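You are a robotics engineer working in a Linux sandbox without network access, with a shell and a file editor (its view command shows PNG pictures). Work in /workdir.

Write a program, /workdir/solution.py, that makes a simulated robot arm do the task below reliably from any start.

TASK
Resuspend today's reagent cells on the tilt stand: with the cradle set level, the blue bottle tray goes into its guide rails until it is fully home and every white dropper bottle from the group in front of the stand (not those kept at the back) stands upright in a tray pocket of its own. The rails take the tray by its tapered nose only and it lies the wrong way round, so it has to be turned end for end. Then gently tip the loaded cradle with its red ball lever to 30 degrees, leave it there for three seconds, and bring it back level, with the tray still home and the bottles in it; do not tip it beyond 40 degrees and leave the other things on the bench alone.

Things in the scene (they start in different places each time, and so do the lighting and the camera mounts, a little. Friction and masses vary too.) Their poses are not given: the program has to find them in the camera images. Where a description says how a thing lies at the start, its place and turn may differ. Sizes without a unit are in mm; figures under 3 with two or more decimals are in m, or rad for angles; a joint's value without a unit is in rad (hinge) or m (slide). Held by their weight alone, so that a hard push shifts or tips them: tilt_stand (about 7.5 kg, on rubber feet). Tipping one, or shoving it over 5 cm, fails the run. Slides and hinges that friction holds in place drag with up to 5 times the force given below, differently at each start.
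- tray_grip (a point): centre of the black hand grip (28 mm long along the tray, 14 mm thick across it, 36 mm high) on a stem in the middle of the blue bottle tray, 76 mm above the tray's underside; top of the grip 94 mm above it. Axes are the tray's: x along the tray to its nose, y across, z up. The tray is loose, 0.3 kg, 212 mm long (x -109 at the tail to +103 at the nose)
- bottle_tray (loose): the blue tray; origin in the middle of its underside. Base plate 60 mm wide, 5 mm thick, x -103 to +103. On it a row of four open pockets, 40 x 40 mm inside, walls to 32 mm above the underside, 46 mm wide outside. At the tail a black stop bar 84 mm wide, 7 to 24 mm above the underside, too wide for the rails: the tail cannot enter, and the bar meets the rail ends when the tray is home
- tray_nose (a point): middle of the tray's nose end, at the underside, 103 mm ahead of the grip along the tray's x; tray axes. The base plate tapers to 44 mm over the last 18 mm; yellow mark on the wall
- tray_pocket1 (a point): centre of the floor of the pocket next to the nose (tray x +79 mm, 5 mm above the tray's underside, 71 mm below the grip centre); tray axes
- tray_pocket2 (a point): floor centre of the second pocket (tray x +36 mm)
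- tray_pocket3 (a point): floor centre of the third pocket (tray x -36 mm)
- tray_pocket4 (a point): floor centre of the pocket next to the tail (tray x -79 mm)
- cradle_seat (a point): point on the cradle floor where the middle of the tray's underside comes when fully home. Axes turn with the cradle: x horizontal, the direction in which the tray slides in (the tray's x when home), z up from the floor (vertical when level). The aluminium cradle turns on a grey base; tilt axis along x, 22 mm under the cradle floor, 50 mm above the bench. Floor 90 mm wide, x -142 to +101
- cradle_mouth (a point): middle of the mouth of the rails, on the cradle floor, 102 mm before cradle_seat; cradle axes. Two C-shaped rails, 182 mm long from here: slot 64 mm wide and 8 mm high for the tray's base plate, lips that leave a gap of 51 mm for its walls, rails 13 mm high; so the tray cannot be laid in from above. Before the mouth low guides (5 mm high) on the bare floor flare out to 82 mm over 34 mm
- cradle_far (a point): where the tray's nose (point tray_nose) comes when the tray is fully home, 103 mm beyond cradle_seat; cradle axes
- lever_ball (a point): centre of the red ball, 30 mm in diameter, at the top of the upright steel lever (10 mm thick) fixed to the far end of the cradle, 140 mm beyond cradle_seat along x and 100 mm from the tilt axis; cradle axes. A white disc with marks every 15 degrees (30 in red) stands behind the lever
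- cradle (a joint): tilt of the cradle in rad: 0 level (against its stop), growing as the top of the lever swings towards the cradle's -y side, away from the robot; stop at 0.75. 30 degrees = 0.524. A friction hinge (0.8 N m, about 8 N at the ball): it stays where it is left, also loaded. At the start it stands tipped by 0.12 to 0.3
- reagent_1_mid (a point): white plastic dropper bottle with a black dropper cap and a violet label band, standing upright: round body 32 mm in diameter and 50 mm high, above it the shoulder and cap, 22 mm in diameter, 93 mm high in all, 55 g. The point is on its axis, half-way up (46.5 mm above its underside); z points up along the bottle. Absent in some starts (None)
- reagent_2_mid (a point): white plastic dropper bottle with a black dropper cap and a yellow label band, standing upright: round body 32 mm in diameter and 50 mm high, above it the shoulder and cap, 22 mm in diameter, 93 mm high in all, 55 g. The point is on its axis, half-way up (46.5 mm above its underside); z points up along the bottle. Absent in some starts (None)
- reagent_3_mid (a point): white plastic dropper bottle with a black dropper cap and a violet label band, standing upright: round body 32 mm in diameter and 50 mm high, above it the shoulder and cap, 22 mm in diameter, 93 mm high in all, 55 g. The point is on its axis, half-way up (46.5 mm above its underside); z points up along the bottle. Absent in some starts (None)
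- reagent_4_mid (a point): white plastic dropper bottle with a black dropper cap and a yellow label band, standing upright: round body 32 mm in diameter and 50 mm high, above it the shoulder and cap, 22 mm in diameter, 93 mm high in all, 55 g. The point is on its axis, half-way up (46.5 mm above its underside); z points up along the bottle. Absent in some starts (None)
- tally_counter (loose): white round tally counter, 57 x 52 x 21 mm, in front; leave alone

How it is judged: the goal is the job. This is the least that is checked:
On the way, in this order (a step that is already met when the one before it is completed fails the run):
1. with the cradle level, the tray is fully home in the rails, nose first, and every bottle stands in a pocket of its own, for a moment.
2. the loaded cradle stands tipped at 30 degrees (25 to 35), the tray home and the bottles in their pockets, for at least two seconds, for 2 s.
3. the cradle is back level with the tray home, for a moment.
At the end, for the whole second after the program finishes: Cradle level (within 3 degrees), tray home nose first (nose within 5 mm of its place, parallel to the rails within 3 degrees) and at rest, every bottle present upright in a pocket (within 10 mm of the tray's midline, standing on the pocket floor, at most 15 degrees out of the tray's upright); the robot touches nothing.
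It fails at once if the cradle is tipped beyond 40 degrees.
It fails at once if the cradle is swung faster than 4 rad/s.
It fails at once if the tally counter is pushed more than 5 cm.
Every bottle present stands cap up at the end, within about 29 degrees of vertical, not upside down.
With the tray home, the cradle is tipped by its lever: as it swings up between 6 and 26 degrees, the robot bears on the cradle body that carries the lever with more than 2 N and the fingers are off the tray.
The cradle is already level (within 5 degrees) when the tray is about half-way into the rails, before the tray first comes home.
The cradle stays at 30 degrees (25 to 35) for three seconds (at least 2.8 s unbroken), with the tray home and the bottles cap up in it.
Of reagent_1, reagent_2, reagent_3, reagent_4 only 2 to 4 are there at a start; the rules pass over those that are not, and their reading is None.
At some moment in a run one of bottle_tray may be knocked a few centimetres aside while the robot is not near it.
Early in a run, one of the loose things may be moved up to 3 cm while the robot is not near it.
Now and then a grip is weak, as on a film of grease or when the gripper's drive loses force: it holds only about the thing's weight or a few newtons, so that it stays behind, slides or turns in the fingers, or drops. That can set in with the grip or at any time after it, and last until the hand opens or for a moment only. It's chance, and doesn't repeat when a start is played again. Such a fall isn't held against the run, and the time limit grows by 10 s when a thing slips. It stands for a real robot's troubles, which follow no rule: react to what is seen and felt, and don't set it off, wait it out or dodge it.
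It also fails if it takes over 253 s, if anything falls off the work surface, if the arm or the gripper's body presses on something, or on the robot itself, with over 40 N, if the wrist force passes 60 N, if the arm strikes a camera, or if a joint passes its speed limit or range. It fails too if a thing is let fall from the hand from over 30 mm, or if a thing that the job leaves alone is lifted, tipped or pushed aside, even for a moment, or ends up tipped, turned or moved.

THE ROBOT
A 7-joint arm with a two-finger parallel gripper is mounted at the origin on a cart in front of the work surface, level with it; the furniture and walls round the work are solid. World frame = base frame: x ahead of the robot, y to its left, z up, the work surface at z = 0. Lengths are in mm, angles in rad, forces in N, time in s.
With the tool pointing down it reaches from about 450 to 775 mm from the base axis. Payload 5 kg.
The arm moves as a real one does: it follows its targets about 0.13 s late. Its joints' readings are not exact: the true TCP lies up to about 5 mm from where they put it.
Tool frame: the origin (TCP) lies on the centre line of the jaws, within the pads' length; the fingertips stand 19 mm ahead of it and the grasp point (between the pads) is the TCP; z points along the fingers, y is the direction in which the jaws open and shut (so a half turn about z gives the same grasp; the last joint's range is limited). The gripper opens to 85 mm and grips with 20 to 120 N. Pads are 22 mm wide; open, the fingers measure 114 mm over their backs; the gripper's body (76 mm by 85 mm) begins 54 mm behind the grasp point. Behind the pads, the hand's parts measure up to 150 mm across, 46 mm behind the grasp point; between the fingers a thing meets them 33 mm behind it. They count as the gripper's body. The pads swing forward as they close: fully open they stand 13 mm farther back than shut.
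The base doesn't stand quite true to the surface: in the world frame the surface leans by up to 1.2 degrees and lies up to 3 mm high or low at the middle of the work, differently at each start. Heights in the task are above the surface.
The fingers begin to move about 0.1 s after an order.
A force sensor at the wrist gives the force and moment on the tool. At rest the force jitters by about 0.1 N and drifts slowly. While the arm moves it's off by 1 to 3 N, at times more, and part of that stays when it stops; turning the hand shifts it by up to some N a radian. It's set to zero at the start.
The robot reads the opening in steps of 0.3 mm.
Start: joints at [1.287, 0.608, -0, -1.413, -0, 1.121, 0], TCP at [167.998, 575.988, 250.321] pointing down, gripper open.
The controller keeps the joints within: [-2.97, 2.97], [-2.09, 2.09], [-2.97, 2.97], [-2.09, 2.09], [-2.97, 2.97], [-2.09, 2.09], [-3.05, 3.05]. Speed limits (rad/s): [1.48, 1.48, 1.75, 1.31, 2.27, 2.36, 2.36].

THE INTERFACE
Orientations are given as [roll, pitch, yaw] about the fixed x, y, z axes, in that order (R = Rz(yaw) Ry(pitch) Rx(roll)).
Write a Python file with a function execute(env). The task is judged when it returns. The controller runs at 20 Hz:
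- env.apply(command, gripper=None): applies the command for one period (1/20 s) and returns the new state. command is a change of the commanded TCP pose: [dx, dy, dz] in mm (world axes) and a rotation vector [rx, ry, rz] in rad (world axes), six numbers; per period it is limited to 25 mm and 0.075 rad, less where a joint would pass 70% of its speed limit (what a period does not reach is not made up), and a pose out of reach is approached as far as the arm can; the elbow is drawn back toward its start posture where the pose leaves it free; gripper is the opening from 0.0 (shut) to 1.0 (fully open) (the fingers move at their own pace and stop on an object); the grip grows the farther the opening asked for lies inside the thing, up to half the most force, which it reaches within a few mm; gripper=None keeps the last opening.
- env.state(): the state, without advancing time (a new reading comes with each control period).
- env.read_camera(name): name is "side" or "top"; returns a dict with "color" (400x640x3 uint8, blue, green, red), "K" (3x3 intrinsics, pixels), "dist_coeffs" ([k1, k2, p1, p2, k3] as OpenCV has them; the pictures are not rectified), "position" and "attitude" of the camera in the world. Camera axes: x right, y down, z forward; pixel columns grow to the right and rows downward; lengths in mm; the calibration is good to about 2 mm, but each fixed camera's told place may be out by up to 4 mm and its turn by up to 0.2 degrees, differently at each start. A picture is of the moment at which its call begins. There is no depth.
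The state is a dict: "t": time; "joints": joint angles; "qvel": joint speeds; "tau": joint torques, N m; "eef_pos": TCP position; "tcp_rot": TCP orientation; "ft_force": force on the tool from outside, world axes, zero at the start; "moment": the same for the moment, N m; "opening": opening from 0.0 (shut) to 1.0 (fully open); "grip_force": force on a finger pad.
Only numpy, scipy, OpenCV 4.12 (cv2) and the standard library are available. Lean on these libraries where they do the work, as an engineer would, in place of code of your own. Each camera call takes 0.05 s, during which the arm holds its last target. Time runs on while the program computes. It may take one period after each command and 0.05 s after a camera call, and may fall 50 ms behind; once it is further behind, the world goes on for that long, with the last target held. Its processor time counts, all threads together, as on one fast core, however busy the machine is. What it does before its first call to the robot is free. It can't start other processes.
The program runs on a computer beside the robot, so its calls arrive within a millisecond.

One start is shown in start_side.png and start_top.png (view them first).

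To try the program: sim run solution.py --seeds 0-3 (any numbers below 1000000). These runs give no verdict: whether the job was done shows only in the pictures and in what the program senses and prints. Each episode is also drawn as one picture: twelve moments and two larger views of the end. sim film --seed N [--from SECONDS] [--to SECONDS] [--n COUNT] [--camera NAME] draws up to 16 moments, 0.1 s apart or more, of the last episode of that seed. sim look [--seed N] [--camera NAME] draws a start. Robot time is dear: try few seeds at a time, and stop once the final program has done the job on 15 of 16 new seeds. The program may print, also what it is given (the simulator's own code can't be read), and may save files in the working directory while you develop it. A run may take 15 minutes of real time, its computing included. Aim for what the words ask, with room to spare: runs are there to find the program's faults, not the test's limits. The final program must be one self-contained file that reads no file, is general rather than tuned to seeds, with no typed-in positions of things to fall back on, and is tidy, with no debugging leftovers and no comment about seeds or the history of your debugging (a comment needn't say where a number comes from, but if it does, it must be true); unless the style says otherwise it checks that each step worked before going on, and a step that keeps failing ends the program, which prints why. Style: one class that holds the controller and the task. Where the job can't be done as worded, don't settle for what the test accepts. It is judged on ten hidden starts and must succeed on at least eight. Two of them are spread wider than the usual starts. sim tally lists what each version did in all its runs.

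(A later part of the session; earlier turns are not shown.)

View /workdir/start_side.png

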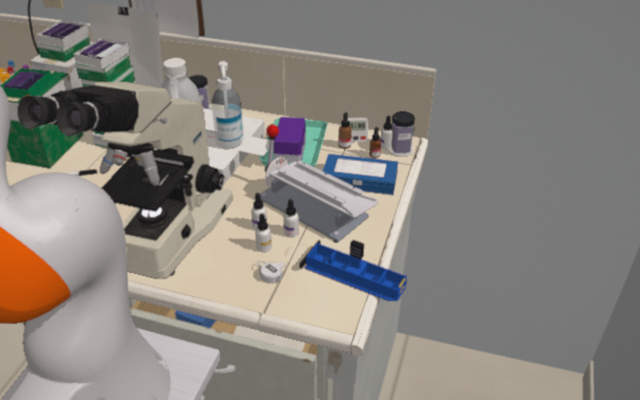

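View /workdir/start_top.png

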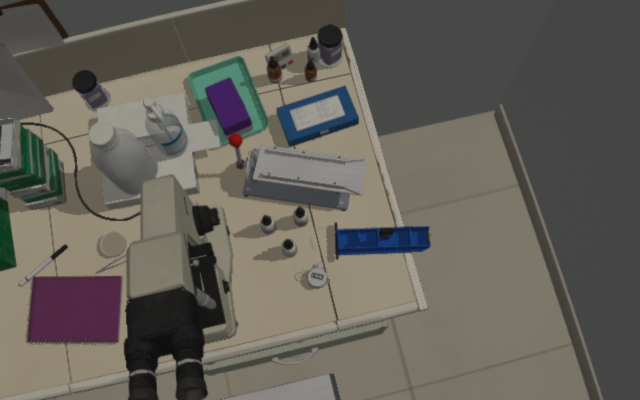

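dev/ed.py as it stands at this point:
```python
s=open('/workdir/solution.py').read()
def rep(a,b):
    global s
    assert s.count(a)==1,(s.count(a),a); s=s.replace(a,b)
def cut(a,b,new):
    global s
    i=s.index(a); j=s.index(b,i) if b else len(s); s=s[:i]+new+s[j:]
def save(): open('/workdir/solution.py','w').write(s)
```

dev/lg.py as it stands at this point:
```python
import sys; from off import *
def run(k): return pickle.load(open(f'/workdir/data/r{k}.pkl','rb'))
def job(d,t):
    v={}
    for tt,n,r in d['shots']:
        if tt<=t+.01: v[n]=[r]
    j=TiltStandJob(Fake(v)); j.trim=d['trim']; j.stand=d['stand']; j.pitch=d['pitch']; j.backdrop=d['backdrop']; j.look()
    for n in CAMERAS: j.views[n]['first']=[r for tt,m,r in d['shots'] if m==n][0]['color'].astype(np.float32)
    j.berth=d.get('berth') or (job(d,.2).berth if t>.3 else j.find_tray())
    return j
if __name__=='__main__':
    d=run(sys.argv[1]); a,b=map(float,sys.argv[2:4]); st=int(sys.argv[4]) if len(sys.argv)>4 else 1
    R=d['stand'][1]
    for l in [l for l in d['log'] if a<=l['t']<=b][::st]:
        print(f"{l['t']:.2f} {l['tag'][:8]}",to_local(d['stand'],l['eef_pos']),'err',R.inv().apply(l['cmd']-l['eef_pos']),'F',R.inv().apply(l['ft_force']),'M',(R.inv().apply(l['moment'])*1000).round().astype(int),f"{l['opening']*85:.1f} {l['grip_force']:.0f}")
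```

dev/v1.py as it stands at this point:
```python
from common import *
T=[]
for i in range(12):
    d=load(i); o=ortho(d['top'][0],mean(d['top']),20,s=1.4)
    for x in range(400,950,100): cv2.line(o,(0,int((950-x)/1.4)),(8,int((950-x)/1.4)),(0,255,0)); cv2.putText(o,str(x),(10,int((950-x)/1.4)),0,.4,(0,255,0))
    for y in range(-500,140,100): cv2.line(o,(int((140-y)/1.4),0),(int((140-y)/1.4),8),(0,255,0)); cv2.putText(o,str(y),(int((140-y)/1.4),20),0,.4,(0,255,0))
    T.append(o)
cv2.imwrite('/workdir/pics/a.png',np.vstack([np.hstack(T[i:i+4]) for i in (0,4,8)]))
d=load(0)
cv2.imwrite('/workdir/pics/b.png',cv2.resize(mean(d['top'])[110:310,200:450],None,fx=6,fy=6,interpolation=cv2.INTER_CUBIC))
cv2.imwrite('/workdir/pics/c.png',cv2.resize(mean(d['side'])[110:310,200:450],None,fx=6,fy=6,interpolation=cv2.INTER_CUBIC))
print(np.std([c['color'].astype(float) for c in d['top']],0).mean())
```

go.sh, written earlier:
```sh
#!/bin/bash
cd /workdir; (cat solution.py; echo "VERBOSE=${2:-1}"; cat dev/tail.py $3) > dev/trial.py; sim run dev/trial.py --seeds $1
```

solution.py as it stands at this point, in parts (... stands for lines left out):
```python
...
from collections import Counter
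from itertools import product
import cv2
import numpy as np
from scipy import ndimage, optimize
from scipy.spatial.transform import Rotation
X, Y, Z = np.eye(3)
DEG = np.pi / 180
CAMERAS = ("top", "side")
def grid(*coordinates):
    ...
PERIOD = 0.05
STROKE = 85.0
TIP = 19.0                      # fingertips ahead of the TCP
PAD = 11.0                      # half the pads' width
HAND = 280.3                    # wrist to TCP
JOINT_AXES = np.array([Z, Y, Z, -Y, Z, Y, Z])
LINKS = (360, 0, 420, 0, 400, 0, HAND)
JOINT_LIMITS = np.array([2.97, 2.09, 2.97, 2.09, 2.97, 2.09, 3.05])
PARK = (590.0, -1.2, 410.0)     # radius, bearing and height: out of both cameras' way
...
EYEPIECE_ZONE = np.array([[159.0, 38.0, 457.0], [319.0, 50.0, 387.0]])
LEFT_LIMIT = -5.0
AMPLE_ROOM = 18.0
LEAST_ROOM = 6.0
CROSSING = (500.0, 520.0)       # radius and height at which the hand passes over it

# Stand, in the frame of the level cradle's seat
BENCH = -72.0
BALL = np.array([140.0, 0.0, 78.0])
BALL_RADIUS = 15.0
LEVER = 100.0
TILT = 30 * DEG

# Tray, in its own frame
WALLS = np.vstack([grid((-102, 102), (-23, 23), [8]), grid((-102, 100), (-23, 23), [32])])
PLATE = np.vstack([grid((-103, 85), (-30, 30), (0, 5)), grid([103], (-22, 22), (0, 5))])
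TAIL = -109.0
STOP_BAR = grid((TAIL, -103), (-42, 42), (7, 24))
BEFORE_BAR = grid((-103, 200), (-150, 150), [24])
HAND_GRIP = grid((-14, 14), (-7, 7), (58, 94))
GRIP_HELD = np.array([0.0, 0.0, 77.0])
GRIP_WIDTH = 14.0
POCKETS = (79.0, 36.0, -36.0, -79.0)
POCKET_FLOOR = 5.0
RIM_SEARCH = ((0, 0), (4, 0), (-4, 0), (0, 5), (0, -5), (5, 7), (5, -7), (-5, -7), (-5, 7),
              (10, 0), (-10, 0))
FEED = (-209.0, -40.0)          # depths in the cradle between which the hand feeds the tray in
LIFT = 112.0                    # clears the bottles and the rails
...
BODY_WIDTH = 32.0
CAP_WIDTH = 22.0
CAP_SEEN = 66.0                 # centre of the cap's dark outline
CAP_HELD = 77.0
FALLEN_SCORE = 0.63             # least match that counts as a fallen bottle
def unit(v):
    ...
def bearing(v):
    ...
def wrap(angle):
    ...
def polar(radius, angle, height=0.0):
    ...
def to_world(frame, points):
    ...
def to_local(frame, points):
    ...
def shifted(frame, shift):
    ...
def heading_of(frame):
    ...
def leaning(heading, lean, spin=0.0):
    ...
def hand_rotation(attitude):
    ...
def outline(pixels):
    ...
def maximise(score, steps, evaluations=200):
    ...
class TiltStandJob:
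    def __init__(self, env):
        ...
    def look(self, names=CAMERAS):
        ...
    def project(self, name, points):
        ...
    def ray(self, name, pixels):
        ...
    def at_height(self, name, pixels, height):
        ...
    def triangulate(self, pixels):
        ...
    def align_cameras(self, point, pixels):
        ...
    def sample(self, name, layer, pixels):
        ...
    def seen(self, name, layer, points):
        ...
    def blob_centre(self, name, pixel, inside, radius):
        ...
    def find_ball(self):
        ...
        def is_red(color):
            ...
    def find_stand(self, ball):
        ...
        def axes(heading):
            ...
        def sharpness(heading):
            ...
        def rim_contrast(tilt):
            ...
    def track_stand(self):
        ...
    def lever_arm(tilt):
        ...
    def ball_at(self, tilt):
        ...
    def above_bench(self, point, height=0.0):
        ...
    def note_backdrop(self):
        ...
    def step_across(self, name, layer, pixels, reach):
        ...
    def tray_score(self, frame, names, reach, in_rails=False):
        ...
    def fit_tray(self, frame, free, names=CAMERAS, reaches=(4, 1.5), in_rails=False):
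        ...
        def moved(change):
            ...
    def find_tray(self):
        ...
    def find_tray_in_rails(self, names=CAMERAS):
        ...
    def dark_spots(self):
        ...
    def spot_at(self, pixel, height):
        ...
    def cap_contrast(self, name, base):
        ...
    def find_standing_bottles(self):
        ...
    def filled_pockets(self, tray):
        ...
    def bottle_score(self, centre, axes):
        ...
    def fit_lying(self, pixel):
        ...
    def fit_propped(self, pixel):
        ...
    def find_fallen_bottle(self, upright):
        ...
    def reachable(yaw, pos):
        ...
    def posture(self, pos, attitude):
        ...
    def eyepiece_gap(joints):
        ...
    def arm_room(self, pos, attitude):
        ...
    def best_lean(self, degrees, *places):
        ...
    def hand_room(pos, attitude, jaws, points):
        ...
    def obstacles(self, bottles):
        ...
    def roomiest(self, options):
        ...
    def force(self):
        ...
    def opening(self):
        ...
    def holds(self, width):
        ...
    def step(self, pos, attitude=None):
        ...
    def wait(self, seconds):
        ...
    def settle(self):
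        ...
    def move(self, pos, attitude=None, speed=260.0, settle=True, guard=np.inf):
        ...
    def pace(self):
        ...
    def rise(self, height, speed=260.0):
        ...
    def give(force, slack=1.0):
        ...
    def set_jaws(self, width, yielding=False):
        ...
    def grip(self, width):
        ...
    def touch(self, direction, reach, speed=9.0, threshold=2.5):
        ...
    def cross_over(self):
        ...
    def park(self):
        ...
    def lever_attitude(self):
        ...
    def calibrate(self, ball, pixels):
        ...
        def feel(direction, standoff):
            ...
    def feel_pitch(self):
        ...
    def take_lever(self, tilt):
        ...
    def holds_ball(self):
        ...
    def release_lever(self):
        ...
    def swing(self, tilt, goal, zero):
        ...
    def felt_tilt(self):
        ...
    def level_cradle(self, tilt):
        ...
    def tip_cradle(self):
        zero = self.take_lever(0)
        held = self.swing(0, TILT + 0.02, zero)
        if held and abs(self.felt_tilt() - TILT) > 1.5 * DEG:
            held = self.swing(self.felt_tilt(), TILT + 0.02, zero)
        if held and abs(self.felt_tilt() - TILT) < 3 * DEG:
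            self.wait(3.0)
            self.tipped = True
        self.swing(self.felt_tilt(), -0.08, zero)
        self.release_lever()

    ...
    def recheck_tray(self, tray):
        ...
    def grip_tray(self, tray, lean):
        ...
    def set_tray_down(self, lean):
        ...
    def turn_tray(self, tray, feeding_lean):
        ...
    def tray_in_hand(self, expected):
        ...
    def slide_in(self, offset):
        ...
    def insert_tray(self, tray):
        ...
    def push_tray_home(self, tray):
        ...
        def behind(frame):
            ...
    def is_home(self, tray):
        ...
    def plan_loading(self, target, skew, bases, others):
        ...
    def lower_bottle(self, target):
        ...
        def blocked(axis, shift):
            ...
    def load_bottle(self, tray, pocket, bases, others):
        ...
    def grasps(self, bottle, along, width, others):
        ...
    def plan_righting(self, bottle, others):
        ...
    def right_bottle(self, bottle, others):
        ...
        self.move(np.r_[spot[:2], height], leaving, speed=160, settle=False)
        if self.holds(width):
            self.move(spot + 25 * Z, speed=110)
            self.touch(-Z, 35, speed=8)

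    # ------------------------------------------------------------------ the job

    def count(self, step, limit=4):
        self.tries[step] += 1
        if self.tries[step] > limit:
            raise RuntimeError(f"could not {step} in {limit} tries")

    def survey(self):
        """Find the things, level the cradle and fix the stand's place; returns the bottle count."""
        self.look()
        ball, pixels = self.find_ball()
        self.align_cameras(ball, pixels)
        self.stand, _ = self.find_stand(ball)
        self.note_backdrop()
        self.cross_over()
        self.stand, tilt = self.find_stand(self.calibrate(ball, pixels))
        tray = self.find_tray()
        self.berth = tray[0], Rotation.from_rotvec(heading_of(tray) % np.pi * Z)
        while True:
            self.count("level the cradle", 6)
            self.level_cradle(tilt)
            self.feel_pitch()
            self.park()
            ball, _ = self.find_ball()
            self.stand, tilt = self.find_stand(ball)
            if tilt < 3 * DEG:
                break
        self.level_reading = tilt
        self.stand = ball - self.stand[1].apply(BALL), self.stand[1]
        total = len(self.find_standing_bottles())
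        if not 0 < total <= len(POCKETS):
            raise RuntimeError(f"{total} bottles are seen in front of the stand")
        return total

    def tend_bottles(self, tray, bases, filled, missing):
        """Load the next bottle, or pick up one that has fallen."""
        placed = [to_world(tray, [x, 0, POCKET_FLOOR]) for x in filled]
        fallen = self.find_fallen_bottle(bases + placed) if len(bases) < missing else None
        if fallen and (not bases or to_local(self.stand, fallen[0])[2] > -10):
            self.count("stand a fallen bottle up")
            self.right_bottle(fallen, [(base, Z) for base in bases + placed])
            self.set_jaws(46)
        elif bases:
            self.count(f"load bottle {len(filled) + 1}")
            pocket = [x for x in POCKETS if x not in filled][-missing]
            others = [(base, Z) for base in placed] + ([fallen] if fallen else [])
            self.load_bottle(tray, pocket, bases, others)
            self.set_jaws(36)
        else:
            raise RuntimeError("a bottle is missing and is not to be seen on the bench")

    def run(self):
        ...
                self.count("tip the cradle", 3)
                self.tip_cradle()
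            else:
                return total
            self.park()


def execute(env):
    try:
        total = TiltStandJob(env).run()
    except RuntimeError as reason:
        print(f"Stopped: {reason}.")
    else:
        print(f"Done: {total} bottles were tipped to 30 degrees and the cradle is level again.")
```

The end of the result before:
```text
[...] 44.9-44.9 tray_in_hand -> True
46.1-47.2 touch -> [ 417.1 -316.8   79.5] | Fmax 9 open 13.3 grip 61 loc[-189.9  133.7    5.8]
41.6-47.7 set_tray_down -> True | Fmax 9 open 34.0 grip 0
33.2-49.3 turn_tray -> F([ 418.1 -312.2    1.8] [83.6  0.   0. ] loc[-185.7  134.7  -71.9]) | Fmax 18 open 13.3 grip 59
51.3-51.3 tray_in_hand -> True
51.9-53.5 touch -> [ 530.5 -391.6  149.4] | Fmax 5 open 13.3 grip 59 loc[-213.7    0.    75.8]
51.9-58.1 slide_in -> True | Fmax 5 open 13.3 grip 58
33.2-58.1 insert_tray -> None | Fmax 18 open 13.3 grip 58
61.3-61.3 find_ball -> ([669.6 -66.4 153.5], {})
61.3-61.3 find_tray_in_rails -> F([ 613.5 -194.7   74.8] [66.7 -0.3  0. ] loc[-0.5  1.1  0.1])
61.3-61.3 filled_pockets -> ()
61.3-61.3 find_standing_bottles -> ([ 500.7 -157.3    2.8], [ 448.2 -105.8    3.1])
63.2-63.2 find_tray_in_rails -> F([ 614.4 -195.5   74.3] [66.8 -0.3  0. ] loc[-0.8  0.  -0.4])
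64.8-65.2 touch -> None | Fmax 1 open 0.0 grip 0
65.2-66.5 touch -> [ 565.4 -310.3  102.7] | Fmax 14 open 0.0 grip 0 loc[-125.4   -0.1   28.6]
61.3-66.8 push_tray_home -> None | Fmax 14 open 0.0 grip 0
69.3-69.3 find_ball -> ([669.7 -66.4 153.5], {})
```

```bash
cd /workdir/dev && python3 - <<'E'
from ed import *
rep('''            raise RuntimeError(f"could not {step} in {limit} tries")
''','''            raise RuntimeError(f"could not {step} in {limit} tries")
        self.report(f"{step}, try {self.tries[step]}")
''')
rep('''    def count(self, step, limit=4):
''','''    def report(self, message):
        print(f"{self.state['t']:5.1f} s: {message}")

    def begin(self, step, limit=4):
        """Announce a try at a step; a step that has used up its tries ends the job."""
''')
rep('''            self.wait(3.0)
            self.tipped = True
''','''            self.report(f"hold at {self.felt_tilt() / DEG:.1f} degrees")
            self.wait(HOLD)
            self.tipped = True
''')
rep('''TILT = 30 * DEG
''','''TILT = 30 * DEG
HOLD = 3.0                      # seconds at that tilt
''')
cut('def execute(env):',None,'''def execute(env):
    job = TiltStandJob(env)
    try:
        total = job.run()
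    except RuntimeError as reason:
        job.report(f"stopped: {reason}")
    else:
        job.report(f"done: the cradle is level, with the tray home and {total} bottles in it")
''')
import ed
ed.s=ed.s.replace('self.count(','self.begin(')
save()
E
cd /workdir; python3 - <<'E'
import re,ast
s=open('solution.py').read(); t=ast.parse(s)
names=[n.id for a in t.body if isinstance(a,ast.Assign) for x in a.targets for n in ast.walk(x) if isinstance(n,ast.Name)]+[n.name for n in ast.walk(t) if isinstance(n,ast.FunctionDef)]
print([n for n in names if len(re.findall(r'\b'+n+r'\b',s))<2])
E
awk 'length>100{print FNR}' solution.py; sim run solution.py --seeds 100-103
```

```text
['execute', '__init__']
seed 100: ran (130.26 s, 2.41 s of it while the program computed)
  peaks (forces smoothed over 0.04 s; joint_speed as a share of its limit): {'wrist_N': 20.35, 'joint_speed': 0.7}
  printed:
     18.0 s: level the cradle, try 1
     30.0 s: put the tray into the rails, try 1
     59.0 s: put the tray into the rails, try 2
     76.5 s: put the tray into the rails, try 3
     94.1 s: put the tray into the rails, try 4
    111.7 s: put the tray into the rails, try 5
    128.7 s: stopped: could not put the tray into the rails in 5 tries
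seed 101: ran (125.58 s, 0.93 s of it while the program computed)
  peaks (forces smoothed over 0.04 s; joint_speed as a share of its limit): {'wrist_N': 23.26, 'joint_speed': 0.7}
  printed:
     19.2 s: level the cradle, try 1
     33.7 s: put the tray into the rails, try 1
     61.1 s: push the tray home, try 1
     70.8 s: load bottle 1, try 1
     85.5 s: load bottle 2, try 1
    100.8 s: tip the cradle, try 1
    112.0 s: hold at 30.5 degrees
    124.1 s: done: the cradle is level, with the tray home and 2 bottles in it
seed 102: ran (123.9 s, 1.0 s of it while the program computed)
  peaks (forces smoothed over 0.04 s; joint_speed as a share of its limit): {'wrist_N': 40.2, 'joint_speed': 0.7}
  printed:
     17.8 s: level the cradle, try 1
     31.8 s: put the tray into the rails, try 1
     59.6 s: push the tray home, try 1
     68.5 s: load bottle 1, try 1
     83.7 s: load bottle 2, try 1
     99.0 s: tip the cradle, try 1
    110.2 s: hold at 30.3 degrees
    122.4 s: done: the cradle is level, with the tray home and 2 bottles in it
seed 103: ran (146.64 s, 1.39 s of it while the program computed)
  peaks (forces smoothed over 0.04 s; joint_speed as a share of its limit): {'wrist_N': 23.57, 'joint_speed': 0.7}
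  printed:
     18.2 s: level the cradle, try 1
     31.9 s: put the tray into the rails, try 1
     65.5 s: push the tray home, try 1
     75.3 s: load bottle 1, try 1
     91.3 s: load bottle 2, try 1
    106.3 s: load bottle 3, try 1
    121.9 s: tip the cradle, try 1
    133.1 s: hold at 30.5 degrees
    145.2 s: done: the cradle is level, with the tray home and 3 bottles in it
seed 100 drawn, picture: /workdir/pics/film_33_100.png
seed 101 drawn, picture: /workdir/pics/film_33_101.png
seed 102 drawn, picture: /workdir/pics/film_33_102.png
seed 103 drawn, picture: /workdir/pics/film_33_103.png
4 run
```

View /workdir/pics/film_33_100.png

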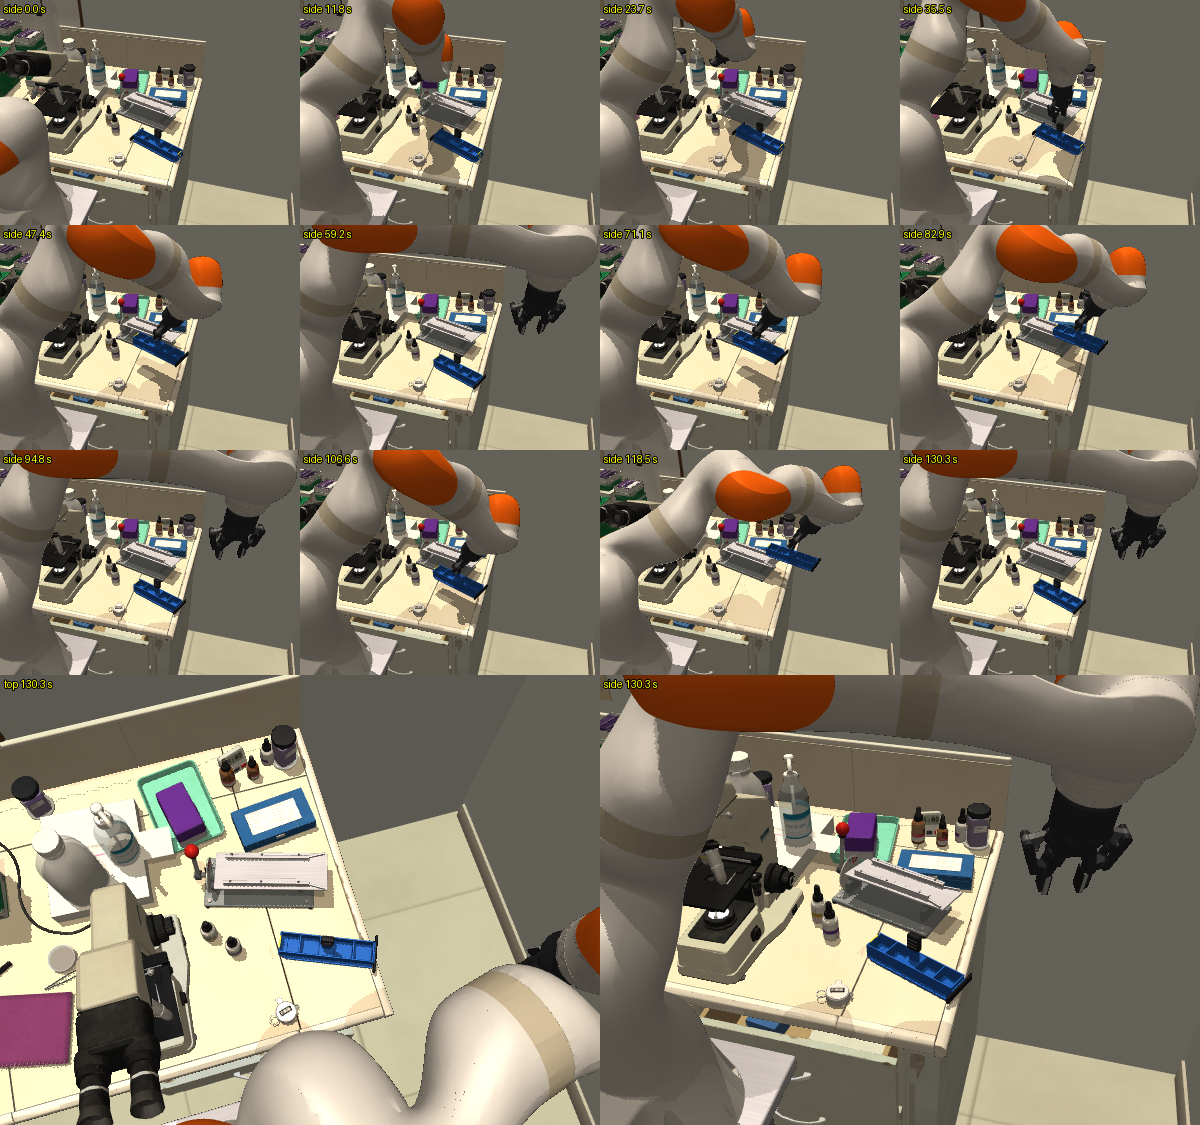

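```bash
cd /workdir && cat > dev/hook_stop.py <<'E'
def HOOK(j):
    f=j.tray_in_hand; n=[0]
    def g(e):
        r=f(e); n[0]+=1
        t=j.fit_tray(e,(0,2,4),['side'])
        print('inhand',j.state['t'],r,e[0],e[1].as_rotvec().tolist(),t and (to_local(e,t[0]),(e[1].inv()*t[1]).as_rotvec()/DEG))
        if n[0]==2: raise RuntimeError('enough')
        return r
    j.tray_in_hand=g
E
dev/go.sh 100 1 dev/hook_stop.py; cat dev/off.py
```

```text
seed 100: ran (50.39 s, 0.89 s of it while the program computed)
  peaks (forces smoothed over 0.04 s; joint_speed as a share of its limit): {'wrist_N': 17.93, 'joint_speed': 0.7}
  printed:
     18.0 s: level the cradle, try 1
     30.1 s: put the tray into the rails, try 1
    inhand 41.9167 True [ 407.4 -304.9  114.6] [0.0, 0.0, 1.1845395015578932] (array([ 3.5, -0. , -2.3]), array([ 0. , -1.7,  0. ]))
    inhand 48.9667 True [ 552.2 -415.5  114.6] [0.0013076760916099605, -0.0017355345266674, 1.2914380829128924] (array([ 1.1,  0. , -2.6]), array([ 0. ,  0.3, -0. ]))
    id 97135 mingap (np.float64(13.8), 33.9, 'grip_tray') {'level the cradle': 1, 'put the tray into the rails': 1}
    0.0-0.0 find_ball -> ([650.2 -85.9 142.2], {})
    0.0-0.0 find_stand -> (F([ 613.1 -220.9   64.2] [74.  0.  0.] loc), -0.015)
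    8.2-8.2 lever_attitude -> [0.6 0.4 0.9]
    10.8-12.8 touch -> [639.4 -76.5 139.7] | Fmax 5 open 57.9 grip 0 loc[146.1  14.4  75.5]
    14.2-15.8 touch -> [ 630.7 -100.2  168.9] | Fmax 12 open -0.0 grip 1 loc[120.9  16.3 104.6]
    16.8-17.8 touch -> [659.5 -67.  170. ] | Fmax 8 open 0.0 grip 0 loc[160.7  -2.3 105.7]
    8.2-18.0 calibrate -> [652.  -81.3 148.7] | Fmax 12 open 0.0 grip 0
    18.0-18.0 find_stand -> (F([ 615.3 -216.4   70.7] [74.  0.  0.] loc[ 5.  -1.   6.5]), -0.020)
    18.0-18.0 find_tray -> F([ 407.4 -304.9    2.6] [-112.1    0.1    0. ] loc[-142.4  175.4  -68.1])
    18.0-18.0 lever_attitude -> [0.6 0.4 0.9]
    18.0-20.8 take_lever -> [-0.1  0.3 -0.5] | Fmax 13 open 28.1 grip 25
    20.8-22.4 swing -> True | Fmax 18 open 28.1 grip 26
    18.0-23.6 level_cradle -> None | Fmax 18 open 39.9 grip 0
    25.9-27.4 touch -> [ 581.4 -334.7   92.1] | Fmax 9 open 0.0 grip 1 loc[-123.    -0.    21.3]
    23.6-27.4 feel_pitch -> None | Fmax 9 open 0.0 grip 1
    30.1-30.1 find_ball -> ([648.4 -80.2 149.4], {})
    30.1-30.1 find_stand -> (F([ 613.6 -215.7   71.2] [74.  -0.1 -0. ] loc[0.2 1.8 0.5]), -0.040)
    30.1-30.1 find_standing_bottles -> ([ 458.7 -111.4    2.9], [505.6 -68.7   2.3], [ 547.9 -128.4    1. ])
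    30.1-30.1 find_ball -> ([648.4 -80.2 149.4], {})
    30.1-30.1 find_tray_in_rails -> None
    30.1-30.1 find_standing_bottles -> ([ 458.7 -111.4    2.9], [505.6 -68.7   2.3], [ 547.9 -128.4    1. ])
    30.1-30.1 find_tray -> F([ 444.4 -303.6    3.7] [-111.2   -0.2    0. ] loc[-131.2  134.4  -67.2])
    30.1-37.7 grip_tray -> True | Fmax 3 open 13.3 grip 63
    41.9-41.9 tray_in_hand -> True
    43.2-44.2 touch -> [ 407.5 -304.9   81.3] | Fmax 5 open 13.3 grip 62 loc[-142.5  169.6   10.5]
    38.6-44.6 set_tray_down -> True | Fmax 5 open 34.0 grip 0
    30.1-46.3 turn_tray -> F([ 406.5 -304.1    2.6] [67.4  0.   0. ] loc[-142.2  170.8  -68.2]) | Fmax 14 open 13.3 grip 59
    49.0-49.0 tray_in_hand -> True
    STOPPED enough
seed 100 drawn, picture: /workdir/pics/film_34_100.png
1 run
import sys,time; sys.path.insert(0,'/workdir')
from common import *; import solution as S
from solution import *
np.set_printoptions(precision=1,suppress=True,linewidth=200)
class Fake:
    def __init__(s,d,k=0): s.d=d; s.k=k
    def state(s): return load(0)['state']
    def read_camera(s,n): return s.d[n][s.k]
def draw(j,segs,centre=(500,-220,40),hw=115,f=2.8):
    out=[]
    for n in CAMERAS:
        u,v=j.project(n,np.array(centre,float)).astype(int); h=int(hw*.85)
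        im=cv2.resize(j.views[n]['color'].astype(np.uint8)[v-h:v+h,u-hw:u+hw],None,fx=f,fy=f,interpolation=cv2.INTER_CUBIC)
        for P in segs:
            p=(j.project(n,np.array(P,float))-[u-hw,v-h]+.5)*f-.5
            cv2.polylines(im,[np.int32(p*16)],True,(0,255,0),1,cv2.LINE_AA,4)
        out.append(im)
    return np.vstack(out)
def rect(fr,x0,x1,y,z): return to_world(fr,np.array([[x0,-y,z],[x1,-y,z],[x1,y,z],[x0,y,z]],float))
if __name__=='__main__':
  T=[]
  for i in range(12):
    j=TiltStandJob(Fake(load(i))); t=[time.time()]; j.look(); t.append(time.time())
    ball,px=j.find_ball(); j.align_cameras(ball,px); t.append(time.time())
    j.stand,tilt=j.find_stand(ball); t.append(time.time()); j.note_backdrop()
    tray=j.find_tray(); sc=0; t.append(time.time()); B=j.find_standing_bottles(); t.append(time.time())
    print(i,ball,j.stand[1].as_euler('ZYX',True),round(tilt,3),'tray',tray[0],tray[1].as_euler('ZYX',True),round(sc,2),round(j.bench_height(tray[0]),1),np.diff(t)*1e3)
    print('     ',B)
    R=j.stand[1]*Rot.from_rotvec(tilt*X); cr=(ball-R.apply(BALL),R)
    T.append(draw(j,[rect(cr,-142,101,45,0),rect(tray,-102,102,23,32),rect(tray,-109,-103,42,24),rect(tray,-14,14,7,94)]+[[b,b+93*Z] for b in B]))
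  cv2.imwrite('/workdir/pics/a.png',np.hstack([T[i] for i in (2,6,10)]))
```

```bash
cd /workdir/dev && cat > v1.py <<'E'
from lg import *
d=run(97135); j=job(d,30.3)
T=[draw(j,[],centre=(570,-190,40),hw=85,f=3.6)]
j2=job(run(21214),33.4); T.append(draw(j2,[],centre=(570,-190,40),hw=85,f=3.6))
j2=job(run(21214),0.3); T.append(draw(j2,[],centre=(570,-190,40),hw=85,f=3.6))
cv2.imwrite('../pics/a.png',np.hstack(T))
for n in CAMERAS: print(n,to_local(j.stand,j.views[n]['position']))
print(to_local(j.stand,np.array([547.9,-128.4,1])))
E
python3 v1.py
```

View /workdir/pics/a.png

```text
top [ -79.7  509.7 1308.3]
side [-611.8  989.7  852.3]
[ 65.7  83.3 -70.3]
```

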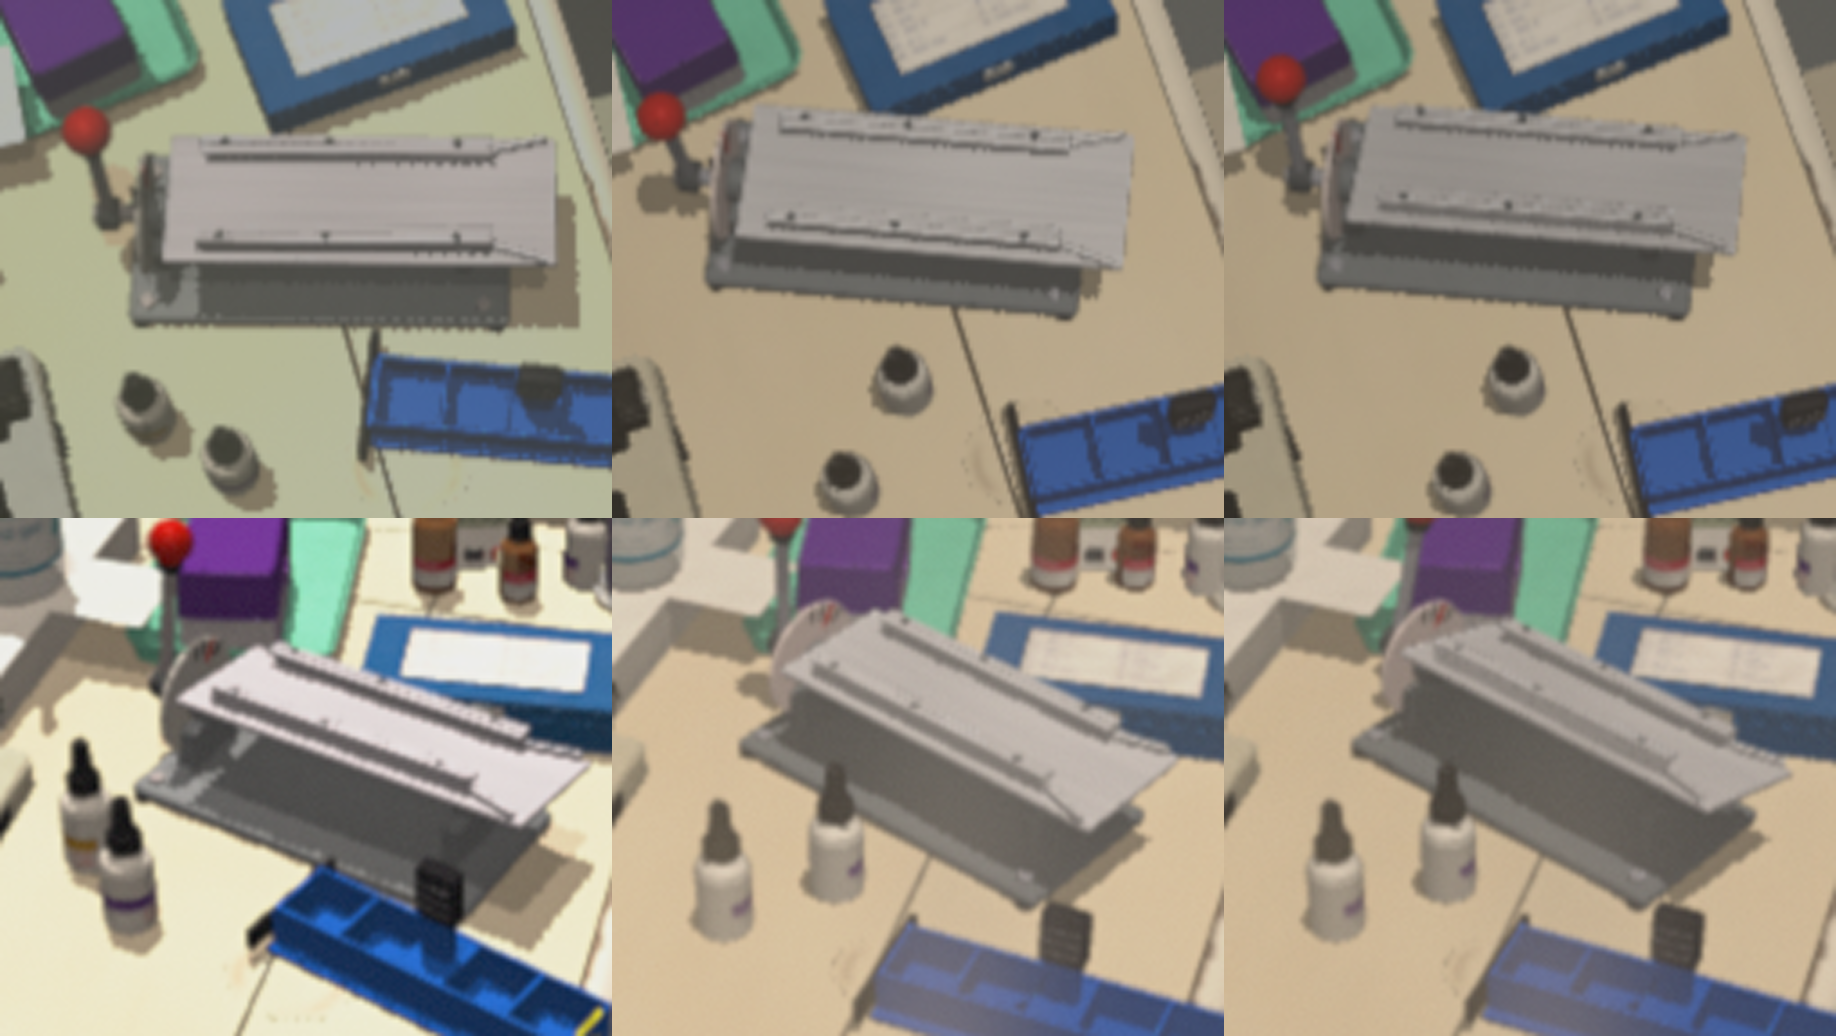

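```bash
cd /workdir && sim look --seed 100 --camera top; sim look --seed 100 --camera side; cd dev; cat common.py; python3 - <<'E'
from lg import *
np.set_printoptions(precision=3)
for n in CAMERAS:
  for i in range(12):
    v=load(i)[n][0]; print(n,np.array(v['position']),np.array(v['attitude']),np.array(v['K']).ravel()[[0,2,4,5]],np.array(v['dist_coeffs']))
E
ls -t ../pics | head
```

```text
picture: /workdir/pics/look_3.png
picture: /workdir/pics/look_4.png
import numpy as np, cv2, pickle
from scipy.spatial.transform import Rotation as Rot
def load(i): return pickle.load(open(f'/workdir/data/s{i}.pkl','rb'))
def proj(c,P):
    R=Rot.from_euler('xyz',c['attitude']).as_matrix()
    q=(np.asarray(P,float)-c['position'])@R
    u=q[...,:2]/q[...,2:]; r=(u**2).sum(-1,keepdims=True)
    u=u*(1+c['dist_coeffs'][0]*r)
    return u*c['K'][0,0]+c['K'][:2,2]
def ortho(c,img,z,x0=350,x1=950,y0=-560,y1=140,s=1):
    X,Y=np.meshgrid(np.arange(x1,x0,-s),np.arange(y1,y0,-s),indexing='ij')
    uv=proj(c,np.stack([X,Y,X*0+z],-1)).astype(np.float32)
    return cv2.remap(img,uv[...,0],uv[...,1],cv2.INTER_CUBIC)
def mean(l): return np.mean([c['color'] for c in l],0).round().astype(np.uint8)
def ray(c,uv):
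    n=cv2.undistortPoints(np.array([[uv]],float),c['K'],c['dist_coeffs'])[0,0]
    d=Rot.from_euler('xyz',c['attitude']).apply([*n,1]); return d/np.linalg.norm(d)
def tri(d,ut,us):
    A=0;b=0
    for n,uv in (('top',ut),('side',us)):
        c=d[n][0]; r=ray(c,uv); M=np.eye(3)-np.outer(r,r); A=A+M; b=b+M@c['position']
    P=np.linalg.solve(A,b); return P.round(1), (proj(d['top'][0],P)-ut).round(1)
top [ 112.446 -163.245 1367.622] [-2.837  0.009 -1.793] [624.27  325.599 624.27  202.829] [-0.134  0.     0.     0.     0.   ]
top [ 136.806 -157.98  1366.632] [-2.872  0.001 -1.865] [624.27  325.599 624.27  202.829] [-0.134  0.     0.     0.     0.   ]
top [  93.86  -185.288 1386.566] [-2.843  0.024 -1.82 ] [624.27  325.599 624.27  202.829] [-0.134  0.     0.     0.     0.   ]
top [  86.864 -174.527 1373.177] [-2.834  0.011 -1.794] [624.27  325.599 624.27  202.829] [-0.134  0.     0.     0.     0.   ]
top [ 131.997 -156.173 1365.246] [-2.842  0.001 -1.846] [624.27  325.599 624.27  202.829] [-0.134  0.     0.     0.     0.   ]
top [  90.312 -184.284 1388.406] [-2.833  0.021 -1.815] [624.27  325.599 624.27  202.829] [-0.134  0.     0.     0.     0.   ]
top [ 118.293 -184.492 1395.289] [-2.863 -0.007 -1.75 ] [624.27  325.599 624.27  202.829] [-0.134  0.     0.     0.     0.   ]
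top [ 103.329 -171.526 1356.382] [-2.84   0.026 -1.923] [624.27  325.599 624.27  202.829] [-0.134  0.     0.     0.     0.   ]
top [  98.305 -150.728 1379.965] [-2.829  0.005 -1.856] [624.27  325.599 624.27  202.829] [-0.134  0.     0.     0.     0.   ]
top [ 104.76  -156.439 1387.6  ] [-2.84  -0.013 -1.729] [624.27  325.599 624.27  202.829] [-0.134  0.     0.     0.     0.   ]
top [ 121.215 -173.537 1398.111] [-2.854  0.014 -1.885] [624.27  325.599 624.27  202.829] [-0.134  0.     0.     0.     0.   ]
top [  81.26  -152.983 1351.475] [-2.81  -0.009 -1.764] [624.27  325.599 624.27  202.829] [-0.134  0.     0.     0.     0.   ]
side [-528.525 -544.585  917.078] [-2.225  0.028 -1.326] [647.923 316.582 647.923 190.247] [-0.099  0.     0.     0.     0.   ]
side [-495.599 -528.123  956.813] [-2.275  0.01  -1.327] [647.923 316.582 647.923 190.247] [-0.099  0.     0.     0.     0.   ]
side [-510.066 -548.361  926.798] [-2.22   0.031 -1.299] [647.923 316.582 647.923 190.247] [-0.099  0.     0.     0.     0.   ]
side [-547.424 -544.087  906.814] [-2.213 -0.026 -1.273] [647.923 316.582 647.923 190.247] [-0.099  0.     0.     0.     0.   ]
side [-511.048 -523.855  956.454] [-2.243 -0.018 -1.31 ] [647.923 316.582 647.923 190.247] [-0.099  0.     0.     0.     0.   ]
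side [-498.92  -555.004  919.402] [-2.238  0.034 -1.286] [647.923 316.582 647.923 190.247] [-0.099  0.     0.     0.     0.   ]
side [-511.653 -544.597  955.638] [-2.251  0.005 -1.28 ] [647.923 316.582 647.923 190.247] [-0.099  0.     0.     0.     0.   ]
side [-535.027 -569.171  897.108] [-2.203 -0.005 -1.273] [647.923 316.582 647.923 190.247] [-0.099  0.     0.     0.     0.   ]
side [-493.269 -523.597  939.88 ] [-2.254  0.012 -1.323] [647.923 316.582 647.923 190.247] [-0.099  0.     0.     0.     0.   ]
side [-497.165 -548.083  939.543] [-2.246 -0.014 -1.262] [647.923 316.582 647.923 190.247] [-0.099  0.     0.     0.     0.   ]
side [-501.534 -522.831  928.82 ] [-2.242 -0.01  -1.288] [647.923 316.582 647.923 190.247] [-0.099  0.     0.     0.     0.   ]
side [-531.407 -530.861  911.31 ] [-2.209 -0.021 -1.271] [647.923 316.582 647.923 190.247] [-0.099  0.     0.     0.     0.   ]
look_4.png
look_3.png
a.png
film_34_100.png
film_33_103.png
film_33_102.png
film_33_101.png
film_33_100.png
film_29_10.png
film_28_7.png
```

View /workdir/pics/look_3.png

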